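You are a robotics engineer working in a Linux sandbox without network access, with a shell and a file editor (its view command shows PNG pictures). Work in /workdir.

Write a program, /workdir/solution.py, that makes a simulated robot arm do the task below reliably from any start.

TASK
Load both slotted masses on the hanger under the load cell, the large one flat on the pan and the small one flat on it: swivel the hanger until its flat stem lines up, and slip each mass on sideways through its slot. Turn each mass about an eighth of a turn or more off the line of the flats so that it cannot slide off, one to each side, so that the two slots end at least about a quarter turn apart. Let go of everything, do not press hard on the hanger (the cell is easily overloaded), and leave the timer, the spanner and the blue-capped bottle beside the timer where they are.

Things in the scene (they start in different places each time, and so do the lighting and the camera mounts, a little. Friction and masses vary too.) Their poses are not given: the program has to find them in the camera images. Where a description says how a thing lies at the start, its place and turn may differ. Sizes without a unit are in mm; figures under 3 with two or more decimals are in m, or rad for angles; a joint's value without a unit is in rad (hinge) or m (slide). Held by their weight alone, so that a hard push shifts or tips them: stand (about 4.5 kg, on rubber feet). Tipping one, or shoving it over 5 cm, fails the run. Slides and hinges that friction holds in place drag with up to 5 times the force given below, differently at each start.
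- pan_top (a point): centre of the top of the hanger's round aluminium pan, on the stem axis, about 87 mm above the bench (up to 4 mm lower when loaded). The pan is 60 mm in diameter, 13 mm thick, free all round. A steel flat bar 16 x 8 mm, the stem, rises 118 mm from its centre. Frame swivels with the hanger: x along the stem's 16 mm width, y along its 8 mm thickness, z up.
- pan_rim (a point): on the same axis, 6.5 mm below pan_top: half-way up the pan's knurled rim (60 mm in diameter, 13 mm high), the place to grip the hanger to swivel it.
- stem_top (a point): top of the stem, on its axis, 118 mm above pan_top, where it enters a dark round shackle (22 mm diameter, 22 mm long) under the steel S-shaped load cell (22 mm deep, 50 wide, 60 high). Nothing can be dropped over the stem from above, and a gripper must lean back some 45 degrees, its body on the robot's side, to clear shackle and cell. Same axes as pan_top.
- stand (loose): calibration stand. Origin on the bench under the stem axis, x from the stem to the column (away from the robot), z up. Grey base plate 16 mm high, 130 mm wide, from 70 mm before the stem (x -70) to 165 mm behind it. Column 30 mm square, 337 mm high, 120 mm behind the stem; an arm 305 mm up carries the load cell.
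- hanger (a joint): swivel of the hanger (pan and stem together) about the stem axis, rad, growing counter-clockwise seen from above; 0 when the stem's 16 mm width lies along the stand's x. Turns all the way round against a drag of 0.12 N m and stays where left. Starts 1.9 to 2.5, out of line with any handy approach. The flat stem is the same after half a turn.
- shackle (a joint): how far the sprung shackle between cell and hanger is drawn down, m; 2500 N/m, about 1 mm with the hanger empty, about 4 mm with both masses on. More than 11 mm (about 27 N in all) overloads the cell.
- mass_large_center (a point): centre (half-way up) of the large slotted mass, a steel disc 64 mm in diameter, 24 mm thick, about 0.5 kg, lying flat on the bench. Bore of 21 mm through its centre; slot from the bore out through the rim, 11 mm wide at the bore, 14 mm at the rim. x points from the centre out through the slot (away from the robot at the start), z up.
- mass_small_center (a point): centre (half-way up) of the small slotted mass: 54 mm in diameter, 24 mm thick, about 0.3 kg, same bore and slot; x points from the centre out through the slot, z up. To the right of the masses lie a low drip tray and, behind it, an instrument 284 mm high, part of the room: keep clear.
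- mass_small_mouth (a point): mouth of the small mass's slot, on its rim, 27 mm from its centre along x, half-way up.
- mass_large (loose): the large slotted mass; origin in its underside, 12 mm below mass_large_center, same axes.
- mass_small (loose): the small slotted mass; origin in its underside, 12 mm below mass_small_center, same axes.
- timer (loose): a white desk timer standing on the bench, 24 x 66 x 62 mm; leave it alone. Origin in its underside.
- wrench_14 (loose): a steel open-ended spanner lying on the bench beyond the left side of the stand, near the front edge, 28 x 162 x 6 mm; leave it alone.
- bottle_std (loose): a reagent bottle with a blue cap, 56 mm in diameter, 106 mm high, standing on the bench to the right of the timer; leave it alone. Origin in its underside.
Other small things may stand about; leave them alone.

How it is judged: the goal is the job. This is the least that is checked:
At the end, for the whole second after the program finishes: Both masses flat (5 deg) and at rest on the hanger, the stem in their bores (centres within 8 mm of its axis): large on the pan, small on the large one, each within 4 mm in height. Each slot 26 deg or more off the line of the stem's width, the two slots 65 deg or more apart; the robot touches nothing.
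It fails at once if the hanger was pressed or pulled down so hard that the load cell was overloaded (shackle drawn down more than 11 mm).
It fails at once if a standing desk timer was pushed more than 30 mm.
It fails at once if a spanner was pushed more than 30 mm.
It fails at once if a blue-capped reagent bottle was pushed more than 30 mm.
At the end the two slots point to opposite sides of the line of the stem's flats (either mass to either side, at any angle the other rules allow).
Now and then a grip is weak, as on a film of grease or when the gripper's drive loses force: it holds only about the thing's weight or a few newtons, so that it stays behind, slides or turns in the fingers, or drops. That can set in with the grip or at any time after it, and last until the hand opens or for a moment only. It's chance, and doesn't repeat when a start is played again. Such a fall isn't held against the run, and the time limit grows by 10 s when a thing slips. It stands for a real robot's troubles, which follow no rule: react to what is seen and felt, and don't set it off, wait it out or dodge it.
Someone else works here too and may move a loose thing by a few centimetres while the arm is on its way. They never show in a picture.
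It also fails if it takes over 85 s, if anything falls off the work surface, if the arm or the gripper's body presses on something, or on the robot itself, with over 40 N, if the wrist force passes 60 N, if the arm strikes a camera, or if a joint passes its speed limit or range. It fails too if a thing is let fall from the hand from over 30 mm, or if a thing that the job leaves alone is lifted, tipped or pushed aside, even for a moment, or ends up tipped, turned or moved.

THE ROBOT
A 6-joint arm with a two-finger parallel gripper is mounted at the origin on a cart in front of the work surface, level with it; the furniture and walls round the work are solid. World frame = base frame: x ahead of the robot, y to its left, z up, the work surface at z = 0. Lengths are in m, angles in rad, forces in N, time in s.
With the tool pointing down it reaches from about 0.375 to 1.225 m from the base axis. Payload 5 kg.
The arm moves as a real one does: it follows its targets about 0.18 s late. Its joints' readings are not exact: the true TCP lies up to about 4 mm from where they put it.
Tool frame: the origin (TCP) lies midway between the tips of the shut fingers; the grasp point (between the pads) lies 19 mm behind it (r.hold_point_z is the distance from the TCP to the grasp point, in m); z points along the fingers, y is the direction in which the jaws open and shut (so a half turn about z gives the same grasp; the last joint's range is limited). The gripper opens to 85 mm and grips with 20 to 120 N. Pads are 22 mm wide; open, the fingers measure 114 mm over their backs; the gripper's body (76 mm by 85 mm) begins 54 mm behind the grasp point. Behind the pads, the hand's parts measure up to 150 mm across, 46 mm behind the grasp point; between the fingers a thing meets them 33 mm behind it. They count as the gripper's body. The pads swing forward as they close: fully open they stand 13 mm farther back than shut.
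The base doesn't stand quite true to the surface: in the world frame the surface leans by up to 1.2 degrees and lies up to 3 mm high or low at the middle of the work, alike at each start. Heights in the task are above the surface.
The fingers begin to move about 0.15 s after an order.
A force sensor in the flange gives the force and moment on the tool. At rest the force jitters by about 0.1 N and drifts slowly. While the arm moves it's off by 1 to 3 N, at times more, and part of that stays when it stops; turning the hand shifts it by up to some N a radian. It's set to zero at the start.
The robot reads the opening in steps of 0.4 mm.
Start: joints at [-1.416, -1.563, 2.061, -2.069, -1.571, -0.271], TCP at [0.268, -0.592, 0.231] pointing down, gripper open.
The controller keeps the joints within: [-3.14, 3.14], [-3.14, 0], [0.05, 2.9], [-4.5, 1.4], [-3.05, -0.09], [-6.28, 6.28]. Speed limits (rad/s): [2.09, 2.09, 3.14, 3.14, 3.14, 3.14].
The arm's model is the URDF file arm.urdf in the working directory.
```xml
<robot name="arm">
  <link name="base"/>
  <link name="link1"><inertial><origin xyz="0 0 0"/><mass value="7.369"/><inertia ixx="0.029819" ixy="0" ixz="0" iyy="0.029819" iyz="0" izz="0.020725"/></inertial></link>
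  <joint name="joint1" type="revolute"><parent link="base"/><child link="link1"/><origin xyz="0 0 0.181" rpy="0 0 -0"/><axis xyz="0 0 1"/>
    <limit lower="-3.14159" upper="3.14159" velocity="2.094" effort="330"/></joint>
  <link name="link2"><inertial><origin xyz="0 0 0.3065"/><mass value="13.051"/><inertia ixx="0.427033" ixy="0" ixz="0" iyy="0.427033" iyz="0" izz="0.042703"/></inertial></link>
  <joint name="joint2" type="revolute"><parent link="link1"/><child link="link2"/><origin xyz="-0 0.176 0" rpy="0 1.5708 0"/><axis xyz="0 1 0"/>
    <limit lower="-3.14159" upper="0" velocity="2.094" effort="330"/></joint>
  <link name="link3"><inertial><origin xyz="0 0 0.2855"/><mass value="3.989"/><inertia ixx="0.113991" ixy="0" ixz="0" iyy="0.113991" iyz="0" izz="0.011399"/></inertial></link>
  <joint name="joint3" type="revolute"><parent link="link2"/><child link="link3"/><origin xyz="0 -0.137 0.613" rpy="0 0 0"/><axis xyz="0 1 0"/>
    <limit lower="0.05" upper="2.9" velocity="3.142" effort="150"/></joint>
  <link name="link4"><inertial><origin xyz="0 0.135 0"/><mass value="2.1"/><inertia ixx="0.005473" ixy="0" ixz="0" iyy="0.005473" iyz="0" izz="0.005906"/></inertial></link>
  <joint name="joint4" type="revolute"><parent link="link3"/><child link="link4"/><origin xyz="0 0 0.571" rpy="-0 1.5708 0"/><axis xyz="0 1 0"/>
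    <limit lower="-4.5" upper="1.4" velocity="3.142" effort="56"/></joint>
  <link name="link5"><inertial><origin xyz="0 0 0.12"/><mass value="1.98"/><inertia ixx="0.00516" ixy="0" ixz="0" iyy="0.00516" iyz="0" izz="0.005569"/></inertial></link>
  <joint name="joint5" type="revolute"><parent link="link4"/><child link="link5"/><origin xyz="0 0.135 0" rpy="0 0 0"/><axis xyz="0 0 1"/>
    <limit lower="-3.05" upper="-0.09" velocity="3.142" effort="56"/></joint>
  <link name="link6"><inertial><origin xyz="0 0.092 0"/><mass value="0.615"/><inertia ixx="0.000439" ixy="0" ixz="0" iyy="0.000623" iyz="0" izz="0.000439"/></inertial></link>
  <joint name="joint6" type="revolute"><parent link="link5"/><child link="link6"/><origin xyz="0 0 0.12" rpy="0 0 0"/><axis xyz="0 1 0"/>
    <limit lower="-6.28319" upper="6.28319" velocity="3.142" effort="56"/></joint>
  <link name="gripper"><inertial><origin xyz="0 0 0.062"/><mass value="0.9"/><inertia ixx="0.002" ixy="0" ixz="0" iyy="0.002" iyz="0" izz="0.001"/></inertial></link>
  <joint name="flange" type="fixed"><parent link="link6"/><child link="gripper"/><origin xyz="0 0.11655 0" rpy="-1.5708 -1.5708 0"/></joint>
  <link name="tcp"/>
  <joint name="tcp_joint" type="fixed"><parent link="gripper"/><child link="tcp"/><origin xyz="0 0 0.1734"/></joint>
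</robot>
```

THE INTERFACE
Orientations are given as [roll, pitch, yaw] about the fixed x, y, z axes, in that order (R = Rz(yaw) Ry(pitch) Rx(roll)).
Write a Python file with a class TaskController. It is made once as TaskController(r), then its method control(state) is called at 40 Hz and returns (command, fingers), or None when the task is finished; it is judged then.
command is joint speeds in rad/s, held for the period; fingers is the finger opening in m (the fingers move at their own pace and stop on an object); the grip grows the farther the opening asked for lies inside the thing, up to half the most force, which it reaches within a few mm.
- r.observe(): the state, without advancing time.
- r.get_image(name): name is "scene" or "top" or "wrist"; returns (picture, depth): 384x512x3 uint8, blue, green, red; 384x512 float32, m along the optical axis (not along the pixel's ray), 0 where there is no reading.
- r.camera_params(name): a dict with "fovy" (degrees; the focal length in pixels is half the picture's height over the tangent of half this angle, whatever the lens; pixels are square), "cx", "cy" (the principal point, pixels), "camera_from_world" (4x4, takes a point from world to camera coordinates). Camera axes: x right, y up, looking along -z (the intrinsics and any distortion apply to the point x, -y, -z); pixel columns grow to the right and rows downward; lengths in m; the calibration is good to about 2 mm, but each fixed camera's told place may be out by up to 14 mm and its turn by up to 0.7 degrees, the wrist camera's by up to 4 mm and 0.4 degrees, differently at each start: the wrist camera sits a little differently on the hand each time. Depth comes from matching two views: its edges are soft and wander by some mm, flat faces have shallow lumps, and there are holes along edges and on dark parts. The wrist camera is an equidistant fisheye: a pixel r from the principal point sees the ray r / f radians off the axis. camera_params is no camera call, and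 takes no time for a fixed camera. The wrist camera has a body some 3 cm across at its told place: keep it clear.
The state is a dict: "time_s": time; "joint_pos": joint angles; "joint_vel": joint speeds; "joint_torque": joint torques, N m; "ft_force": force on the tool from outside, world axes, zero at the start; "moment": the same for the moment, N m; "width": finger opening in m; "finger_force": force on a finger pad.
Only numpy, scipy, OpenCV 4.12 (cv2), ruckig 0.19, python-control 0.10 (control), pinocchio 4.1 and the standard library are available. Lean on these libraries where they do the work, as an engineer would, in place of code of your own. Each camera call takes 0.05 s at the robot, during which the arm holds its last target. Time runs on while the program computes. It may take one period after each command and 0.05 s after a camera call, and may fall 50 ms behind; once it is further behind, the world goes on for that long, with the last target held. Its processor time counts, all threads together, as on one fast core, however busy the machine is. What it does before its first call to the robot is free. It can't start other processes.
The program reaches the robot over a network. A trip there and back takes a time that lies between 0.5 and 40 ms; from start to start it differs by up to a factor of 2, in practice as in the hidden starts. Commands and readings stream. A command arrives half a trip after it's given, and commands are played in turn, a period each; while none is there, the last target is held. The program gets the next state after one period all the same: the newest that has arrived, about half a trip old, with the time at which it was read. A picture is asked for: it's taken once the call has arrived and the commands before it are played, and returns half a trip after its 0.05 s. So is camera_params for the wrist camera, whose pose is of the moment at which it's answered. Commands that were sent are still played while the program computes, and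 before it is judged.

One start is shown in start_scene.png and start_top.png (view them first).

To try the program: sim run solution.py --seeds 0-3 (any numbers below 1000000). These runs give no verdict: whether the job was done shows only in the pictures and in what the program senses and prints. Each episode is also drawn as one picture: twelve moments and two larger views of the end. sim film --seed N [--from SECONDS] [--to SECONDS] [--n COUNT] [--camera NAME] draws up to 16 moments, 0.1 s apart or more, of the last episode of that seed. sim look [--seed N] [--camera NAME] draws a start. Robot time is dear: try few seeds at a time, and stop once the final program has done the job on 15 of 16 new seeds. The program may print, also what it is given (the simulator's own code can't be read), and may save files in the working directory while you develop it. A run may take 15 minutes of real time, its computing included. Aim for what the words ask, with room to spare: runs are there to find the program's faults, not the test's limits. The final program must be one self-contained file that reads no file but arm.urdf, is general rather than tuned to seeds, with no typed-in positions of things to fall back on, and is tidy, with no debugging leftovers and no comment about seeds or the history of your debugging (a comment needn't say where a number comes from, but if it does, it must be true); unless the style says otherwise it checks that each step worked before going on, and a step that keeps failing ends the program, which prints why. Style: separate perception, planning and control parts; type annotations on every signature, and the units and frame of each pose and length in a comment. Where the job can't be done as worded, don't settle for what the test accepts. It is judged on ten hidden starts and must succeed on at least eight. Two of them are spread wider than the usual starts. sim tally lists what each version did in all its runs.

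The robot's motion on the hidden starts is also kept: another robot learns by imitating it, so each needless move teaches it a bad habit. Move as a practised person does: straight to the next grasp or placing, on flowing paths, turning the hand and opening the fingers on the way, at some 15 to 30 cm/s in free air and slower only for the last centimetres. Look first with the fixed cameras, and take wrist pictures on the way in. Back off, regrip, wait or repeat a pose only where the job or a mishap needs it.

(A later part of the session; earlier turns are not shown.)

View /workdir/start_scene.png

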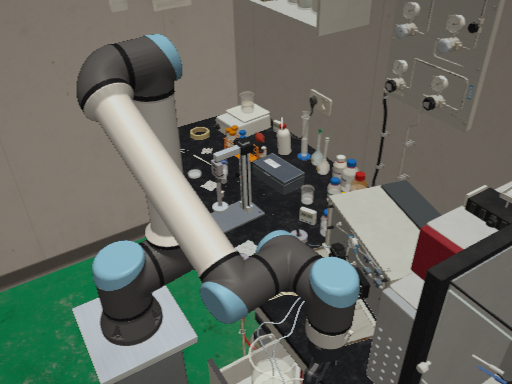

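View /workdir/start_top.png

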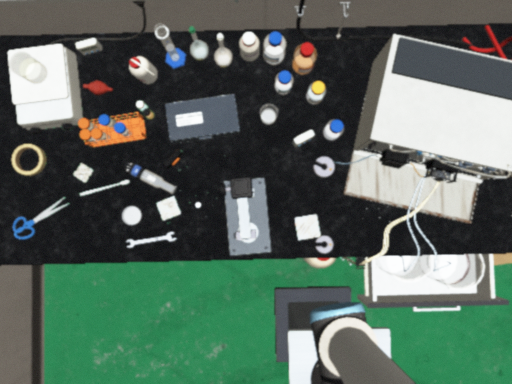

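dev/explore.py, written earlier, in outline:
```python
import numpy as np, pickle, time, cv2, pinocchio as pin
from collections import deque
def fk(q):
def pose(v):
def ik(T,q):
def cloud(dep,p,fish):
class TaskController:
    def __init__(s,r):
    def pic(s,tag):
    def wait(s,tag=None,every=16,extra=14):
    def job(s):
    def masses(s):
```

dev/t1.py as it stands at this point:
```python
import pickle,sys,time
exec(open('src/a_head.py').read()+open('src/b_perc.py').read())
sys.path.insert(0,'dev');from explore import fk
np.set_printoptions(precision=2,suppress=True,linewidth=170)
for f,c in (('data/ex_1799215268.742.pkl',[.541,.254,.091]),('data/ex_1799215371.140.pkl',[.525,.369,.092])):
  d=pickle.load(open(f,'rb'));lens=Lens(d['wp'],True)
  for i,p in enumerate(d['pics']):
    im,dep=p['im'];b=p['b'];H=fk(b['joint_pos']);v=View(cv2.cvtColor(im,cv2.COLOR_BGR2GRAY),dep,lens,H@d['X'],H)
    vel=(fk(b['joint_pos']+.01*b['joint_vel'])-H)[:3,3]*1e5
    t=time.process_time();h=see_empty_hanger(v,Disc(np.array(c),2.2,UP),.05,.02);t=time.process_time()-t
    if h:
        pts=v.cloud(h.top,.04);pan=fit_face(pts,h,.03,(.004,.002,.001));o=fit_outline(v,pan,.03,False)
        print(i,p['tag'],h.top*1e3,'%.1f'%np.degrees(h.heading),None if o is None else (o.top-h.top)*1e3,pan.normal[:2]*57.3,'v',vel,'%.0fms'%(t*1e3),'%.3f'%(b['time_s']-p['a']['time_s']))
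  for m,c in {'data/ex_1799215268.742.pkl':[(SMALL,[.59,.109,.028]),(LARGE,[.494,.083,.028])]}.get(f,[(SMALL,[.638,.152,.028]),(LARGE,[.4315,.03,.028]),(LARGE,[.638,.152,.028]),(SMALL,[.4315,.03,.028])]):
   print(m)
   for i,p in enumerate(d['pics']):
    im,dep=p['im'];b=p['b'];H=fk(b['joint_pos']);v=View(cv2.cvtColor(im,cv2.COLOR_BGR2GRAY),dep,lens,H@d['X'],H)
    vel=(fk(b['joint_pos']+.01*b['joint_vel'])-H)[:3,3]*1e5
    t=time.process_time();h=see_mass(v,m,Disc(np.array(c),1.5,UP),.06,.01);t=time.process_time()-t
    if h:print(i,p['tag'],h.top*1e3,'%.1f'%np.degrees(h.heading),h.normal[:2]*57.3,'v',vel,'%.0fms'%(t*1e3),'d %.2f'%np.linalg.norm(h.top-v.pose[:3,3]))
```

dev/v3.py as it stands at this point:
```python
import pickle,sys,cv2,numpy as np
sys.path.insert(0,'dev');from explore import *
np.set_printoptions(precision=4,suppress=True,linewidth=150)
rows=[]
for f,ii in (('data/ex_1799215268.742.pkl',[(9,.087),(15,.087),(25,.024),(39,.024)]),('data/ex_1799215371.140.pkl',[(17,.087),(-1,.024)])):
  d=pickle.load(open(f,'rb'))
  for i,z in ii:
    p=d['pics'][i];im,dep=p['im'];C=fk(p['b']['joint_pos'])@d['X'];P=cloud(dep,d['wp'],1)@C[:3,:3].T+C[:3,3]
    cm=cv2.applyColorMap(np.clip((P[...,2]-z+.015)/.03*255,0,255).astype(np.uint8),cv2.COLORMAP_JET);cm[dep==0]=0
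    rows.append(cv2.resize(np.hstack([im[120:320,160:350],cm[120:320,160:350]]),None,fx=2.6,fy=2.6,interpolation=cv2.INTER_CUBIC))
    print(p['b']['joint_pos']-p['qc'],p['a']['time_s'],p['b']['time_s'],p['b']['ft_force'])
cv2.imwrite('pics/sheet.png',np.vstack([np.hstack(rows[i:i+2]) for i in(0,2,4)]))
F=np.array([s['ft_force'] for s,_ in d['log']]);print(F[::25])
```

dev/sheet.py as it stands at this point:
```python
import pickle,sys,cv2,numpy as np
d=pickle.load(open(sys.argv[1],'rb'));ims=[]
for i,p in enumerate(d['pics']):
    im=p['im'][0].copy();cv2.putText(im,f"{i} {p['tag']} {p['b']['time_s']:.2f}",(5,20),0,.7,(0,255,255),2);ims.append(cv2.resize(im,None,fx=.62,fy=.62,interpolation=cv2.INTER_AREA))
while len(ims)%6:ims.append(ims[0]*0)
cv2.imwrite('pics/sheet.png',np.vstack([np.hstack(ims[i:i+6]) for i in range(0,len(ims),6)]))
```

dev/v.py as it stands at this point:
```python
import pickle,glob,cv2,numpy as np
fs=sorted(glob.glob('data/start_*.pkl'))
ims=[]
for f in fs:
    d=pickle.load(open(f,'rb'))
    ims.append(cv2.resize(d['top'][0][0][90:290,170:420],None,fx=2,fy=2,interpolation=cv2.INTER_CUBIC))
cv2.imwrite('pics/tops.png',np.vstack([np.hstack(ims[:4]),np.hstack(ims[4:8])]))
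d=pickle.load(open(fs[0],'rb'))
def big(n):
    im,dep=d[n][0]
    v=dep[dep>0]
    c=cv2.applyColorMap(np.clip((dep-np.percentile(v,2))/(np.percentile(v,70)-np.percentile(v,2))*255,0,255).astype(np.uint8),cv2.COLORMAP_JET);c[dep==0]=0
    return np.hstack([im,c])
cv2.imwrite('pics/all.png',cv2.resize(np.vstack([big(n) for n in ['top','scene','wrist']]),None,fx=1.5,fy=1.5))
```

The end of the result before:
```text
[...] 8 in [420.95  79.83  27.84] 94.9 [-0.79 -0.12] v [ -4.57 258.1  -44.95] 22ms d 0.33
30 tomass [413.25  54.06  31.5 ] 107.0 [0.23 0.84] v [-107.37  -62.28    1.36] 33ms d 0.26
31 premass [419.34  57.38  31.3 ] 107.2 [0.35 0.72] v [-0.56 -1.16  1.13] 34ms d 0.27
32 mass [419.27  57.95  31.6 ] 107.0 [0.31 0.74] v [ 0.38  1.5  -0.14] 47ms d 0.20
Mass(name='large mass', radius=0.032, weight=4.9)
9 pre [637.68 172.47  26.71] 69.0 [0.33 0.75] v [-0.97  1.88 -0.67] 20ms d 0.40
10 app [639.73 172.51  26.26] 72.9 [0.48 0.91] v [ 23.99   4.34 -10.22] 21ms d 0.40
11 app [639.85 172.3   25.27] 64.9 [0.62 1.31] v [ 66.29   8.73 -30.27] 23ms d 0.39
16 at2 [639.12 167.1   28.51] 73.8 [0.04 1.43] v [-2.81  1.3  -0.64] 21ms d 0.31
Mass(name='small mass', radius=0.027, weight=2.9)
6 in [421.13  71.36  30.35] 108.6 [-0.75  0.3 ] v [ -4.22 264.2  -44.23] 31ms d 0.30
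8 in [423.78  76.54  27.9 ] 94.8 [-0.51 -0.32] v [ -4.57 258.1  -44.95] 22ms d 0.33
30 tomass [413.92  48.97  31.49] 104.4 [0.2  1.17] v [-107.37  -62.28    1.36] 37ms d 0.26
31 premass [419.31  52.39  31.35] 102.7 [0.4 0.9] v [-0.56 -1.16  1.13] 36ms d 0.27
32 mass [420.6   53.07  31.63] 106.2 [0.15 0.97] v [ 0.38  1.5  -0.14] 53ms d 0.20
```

```bash
cd /workdir; cat > dev/t2.py <<'E'
import pickle,sys,time,cProfile
exec(open('src/a_head.py').read()+open('src/b_perc.py').read())
sys.path.insert(0,'dev');from explore import fk
np.set_printoptions(precision=2,suppress=True,linewidth=170)
d=pickle.load(open('data/ex_1799215268.742.pkl','rb'));lens=Lens(d['wp'],True)
def V(i):
    p=d['pics'][i];im,dep=p['im'];b=p['b'];H=fk(b['joint_pos']);return View(cv2.cvtColor(im,cv2.COLOR_BGR2GRAY),dep,lens,H@d['X'],H)
def rect(v,h,R,sl):
    g=np.mgrid[-300:300,-300:300]/8000;P=np.dstack([g[1],g[0],0*g[0]])
    im=cv2.cvtColor(v.brightness(transform(h.pose,P)).astype(np.uint8),cv2.COLOR_GRAY2BGR)
    for p in outline(R,sl)[0]:cv2.circle(im,tuple((p[:2]*8000+300).round().astype(int)),2,(0,0,255),-1)
    return im
o=[]
for i,m,c in[(25,SMALL,[.59,.109,.028]),(39,SMALL,[.59,.109,.028]),(39,LARGE,[.494,.083,.028])]:
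    v=V(i);h=see_mass(v,m,Disc(np.array(c),1.5,UP),.06,.01);o.append(rect(v,h,m.radius,True))
for i in(9,15,16):
    v=V(i);h=see_empty_hanger(v,Disc(np.array([.541,.254,.091]),2.2,UP),.05,.02);pts=v.cloud(h.top,.06);pan=fit_outline(v,fit_face(pts,h,.03,(.004,.002,.001)),.03,False)
    im=rect(v,pan,.03,False);L=transform(np.linalg.inv(pan.pose),pts);L=L[(L[:,2]>.01)&(abs(L[:,:2]).max(1)<.03)]
    for p in L:cv2.circle(im,tuple((p[:2]*8000+300).round().astype(int)),0,(0,255,0),-1)
    cv2.rectangle(im,(236,268),(364,332),(255,0,0));o.append(im)
cv2.imwrite('pics/sheet.png',np.vstack([np.hstack(o[:3]),np.hstack(o[3:])]))
v=V(25)
cProfile.run("for k in range(10):see_mass(v,SMALL,Disc(np.array([.59,.109,.028]),1.5,UP),.06,.01)",sort='tottime')
E
OMP_NUM_THREADS=1 python dev/t2.py | head -20
```

View /workdir/pics/sheet.png

```text
         25923 function calls in 0.570 seconds

   Ordered by: internal time

   ncalls  tottime  percall  cumtime  percall filename:lineno(function)
       10    0.220    0.022    0.268    0.027 <string>:129(cloud)
       10    0.072    0.007    0.119    0.012 <string>:219(find_ring)
      130    0.066    0.001    0.066    0.001 <string>:81(transform)
      210    0.027    0.000    0.027    0.000 {method 'reduce' of 'numpy.ufunc' objects}
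       10    0.025    0.002    0.068    0.007 <string>:242(fit_face)
       80    0.017    0.000    0.017    0.000 {matchTemplate}
       80    0.013    0.000    0.019    0.000 <string>:111(project)
       70    0.009    0.000    0.009    0.000 {built-in method scipy.ndimage._nd_image.geometric_transform}
       10    0.008    0.001    0.015    0.002 <string>:176(fit_plane)
       20    0.006    0.000    0.013    0.001 <string>:209(robust_solve)
       20    0.006    0.000    0.039    0.002 <string>:193(edge_offsets)
      600    0.006    0.000    0.006    0.000 {method 'astype' of 'numpy.ndarray' objects}
      100    0.006    0.000    0.017    0.000 numeric.py:1556(cross)
      600    0.004    0.000    0.006    0.000 numeric.py:1420(normalize_axis_tuple)
       90    0.004    0.000    0.007    0.000 _linalg.py:557(inv)
```

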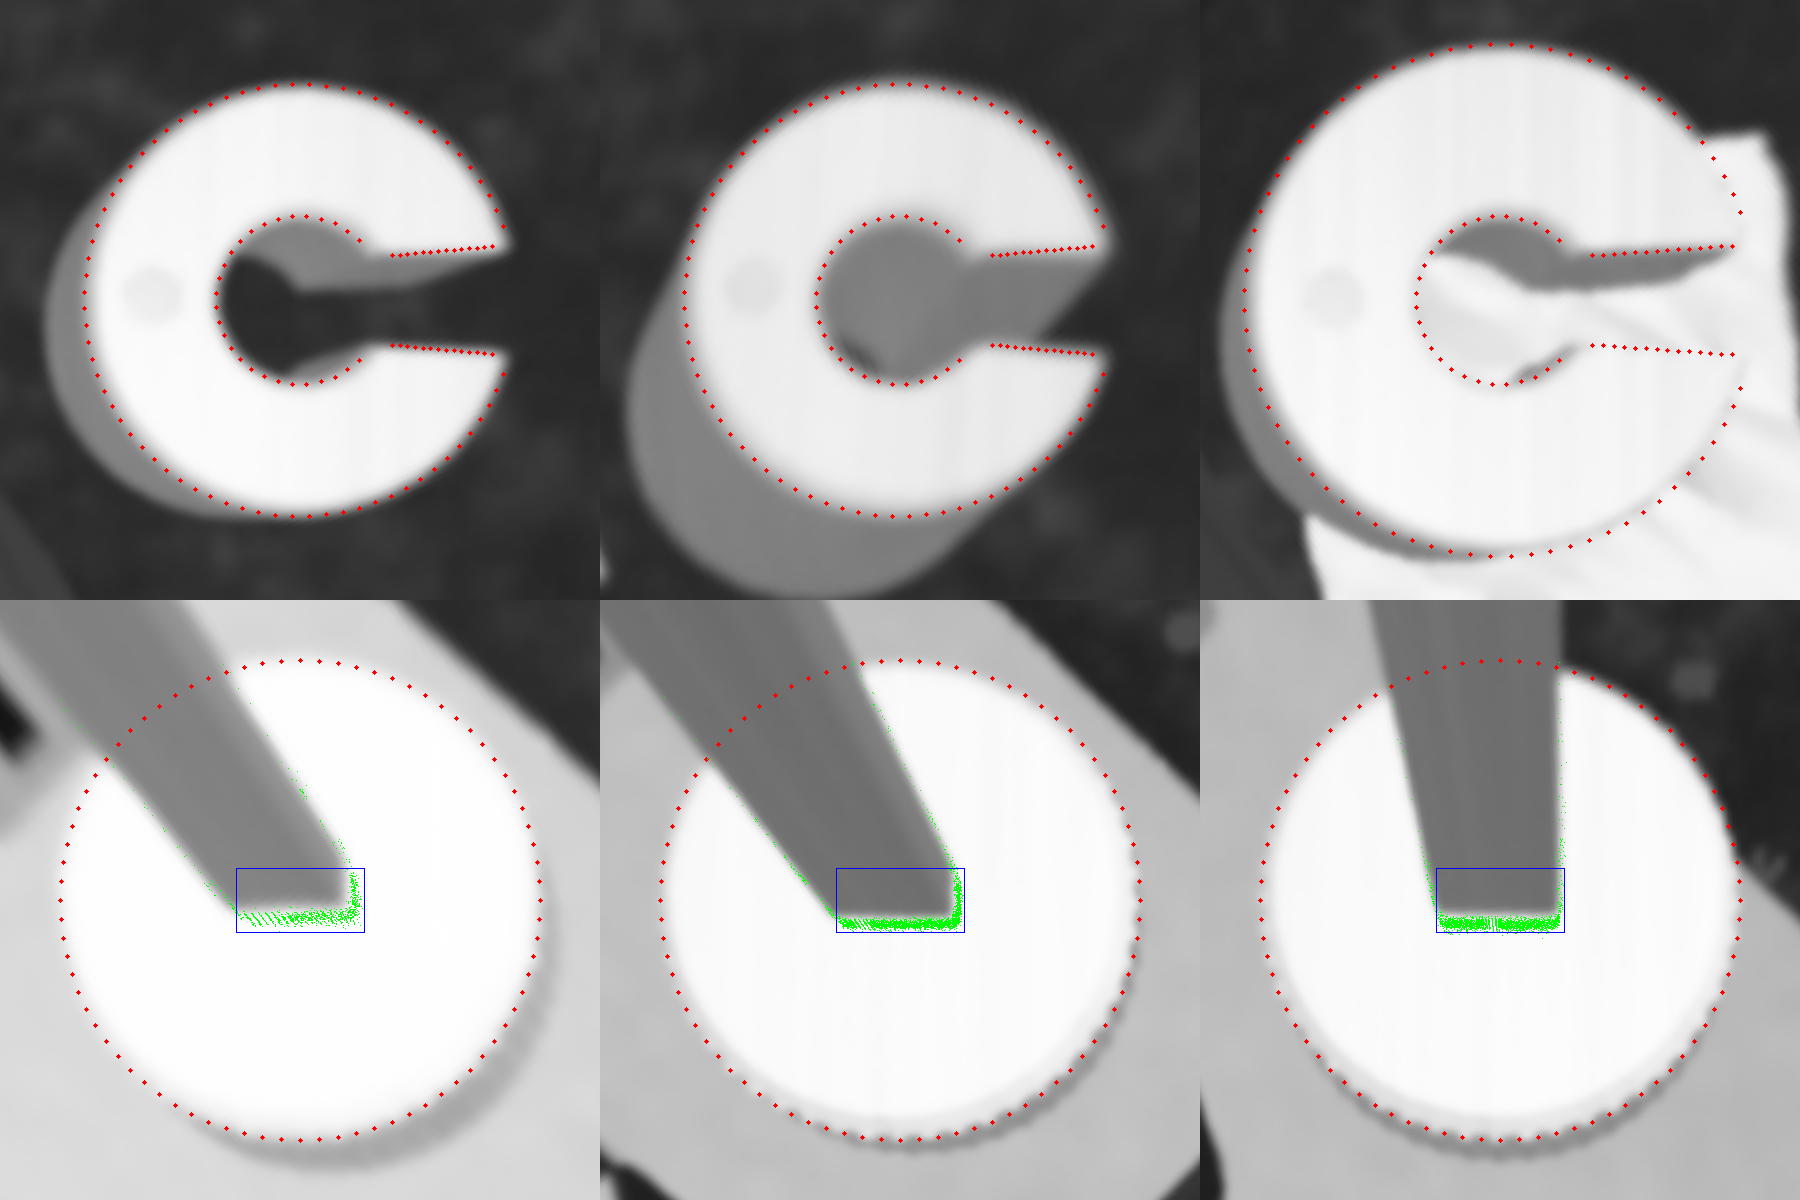

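```bash
cd /workdir; cat > dev/t3.py <<'E'
import pickle,sys,time,glob
exec(open('src/a_head.py').read()+open('src/b_perc.py').read())
sys.path.insert(0,'dev');from explore import fk
np.set_printoptions(precision=2,suppress=True,linewidth=170)
o=[]
for f in sorted(glob.glob('data/start_*.pkl')):
    d=pickle.load(open(f,'rb'));(im,dep),p=d['wrist'];lens=Lens(p,True)
    X=np.linalg.inv(fk(d['state']['joint_pos']))@np.linalg.inv(p['camera_from_world'])
    v=View(cv2.cvtColor(im,cv2.COLOR_BGR2GRAY),dep,lens,X,np.eye(4))
    P=v.cloud(np.array([0,0,-.03]),.07)
    out=[]
    for s in(1,-1):
        k=(s*P[:,1]>.03)&(s*P[:,1]<.058)&(P[:,2]>-.04)&(P[:,2]<-.02);Q=P[k]
        top=np.percentile(Q[:,0],85);inner=np.median(Q[(Q[:,0]<top-.006)&(Q[:,0]>top-.016),1]);out+=[top*1e3,inner*1e3]
    print(np.array(out))
    g=np.mgrid[0:480,0:960]/8000;G=np.dstack([0*g[0]+.011,g[1]-.06,-g[0]])
    im=cv2.cvtColor((255*(v.brightness(G)/255)**.6).astype(np.uint8),cv2.COLOR_GRAY2BGR)
    for s in(1,-1):cv2.rectangle(im,(int(480+s*42.7*8),13*8),(int(480+s*49.7*8),int(50.5*8)),(0,0,255))
    o.append(im)
cv2.imwrite('pics/sheet.png',np.hstack([np.vstack(o[:4]),np.vstack(o[4:])]))
E
OMP_NUM_THREADS=1 python dev/t3.py
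```

View /workdir/pics/sheet.png

```text
[  9.15  44.98   8.91 -40.06]
[ 11.15  43.97  11.15 -41.3 ]
[  7.7   44.35   7.92 -41.2 ]
[  9.43  41.06   9.15 -44.34]
[ 11.83  43.92  11.37 -41.35]
[ 13.31  45.06  13.56 -40.67]
[ 10.7   42.89  10.33 -42.82]
[ 10.77  45.07  10.54 -40.38]
```

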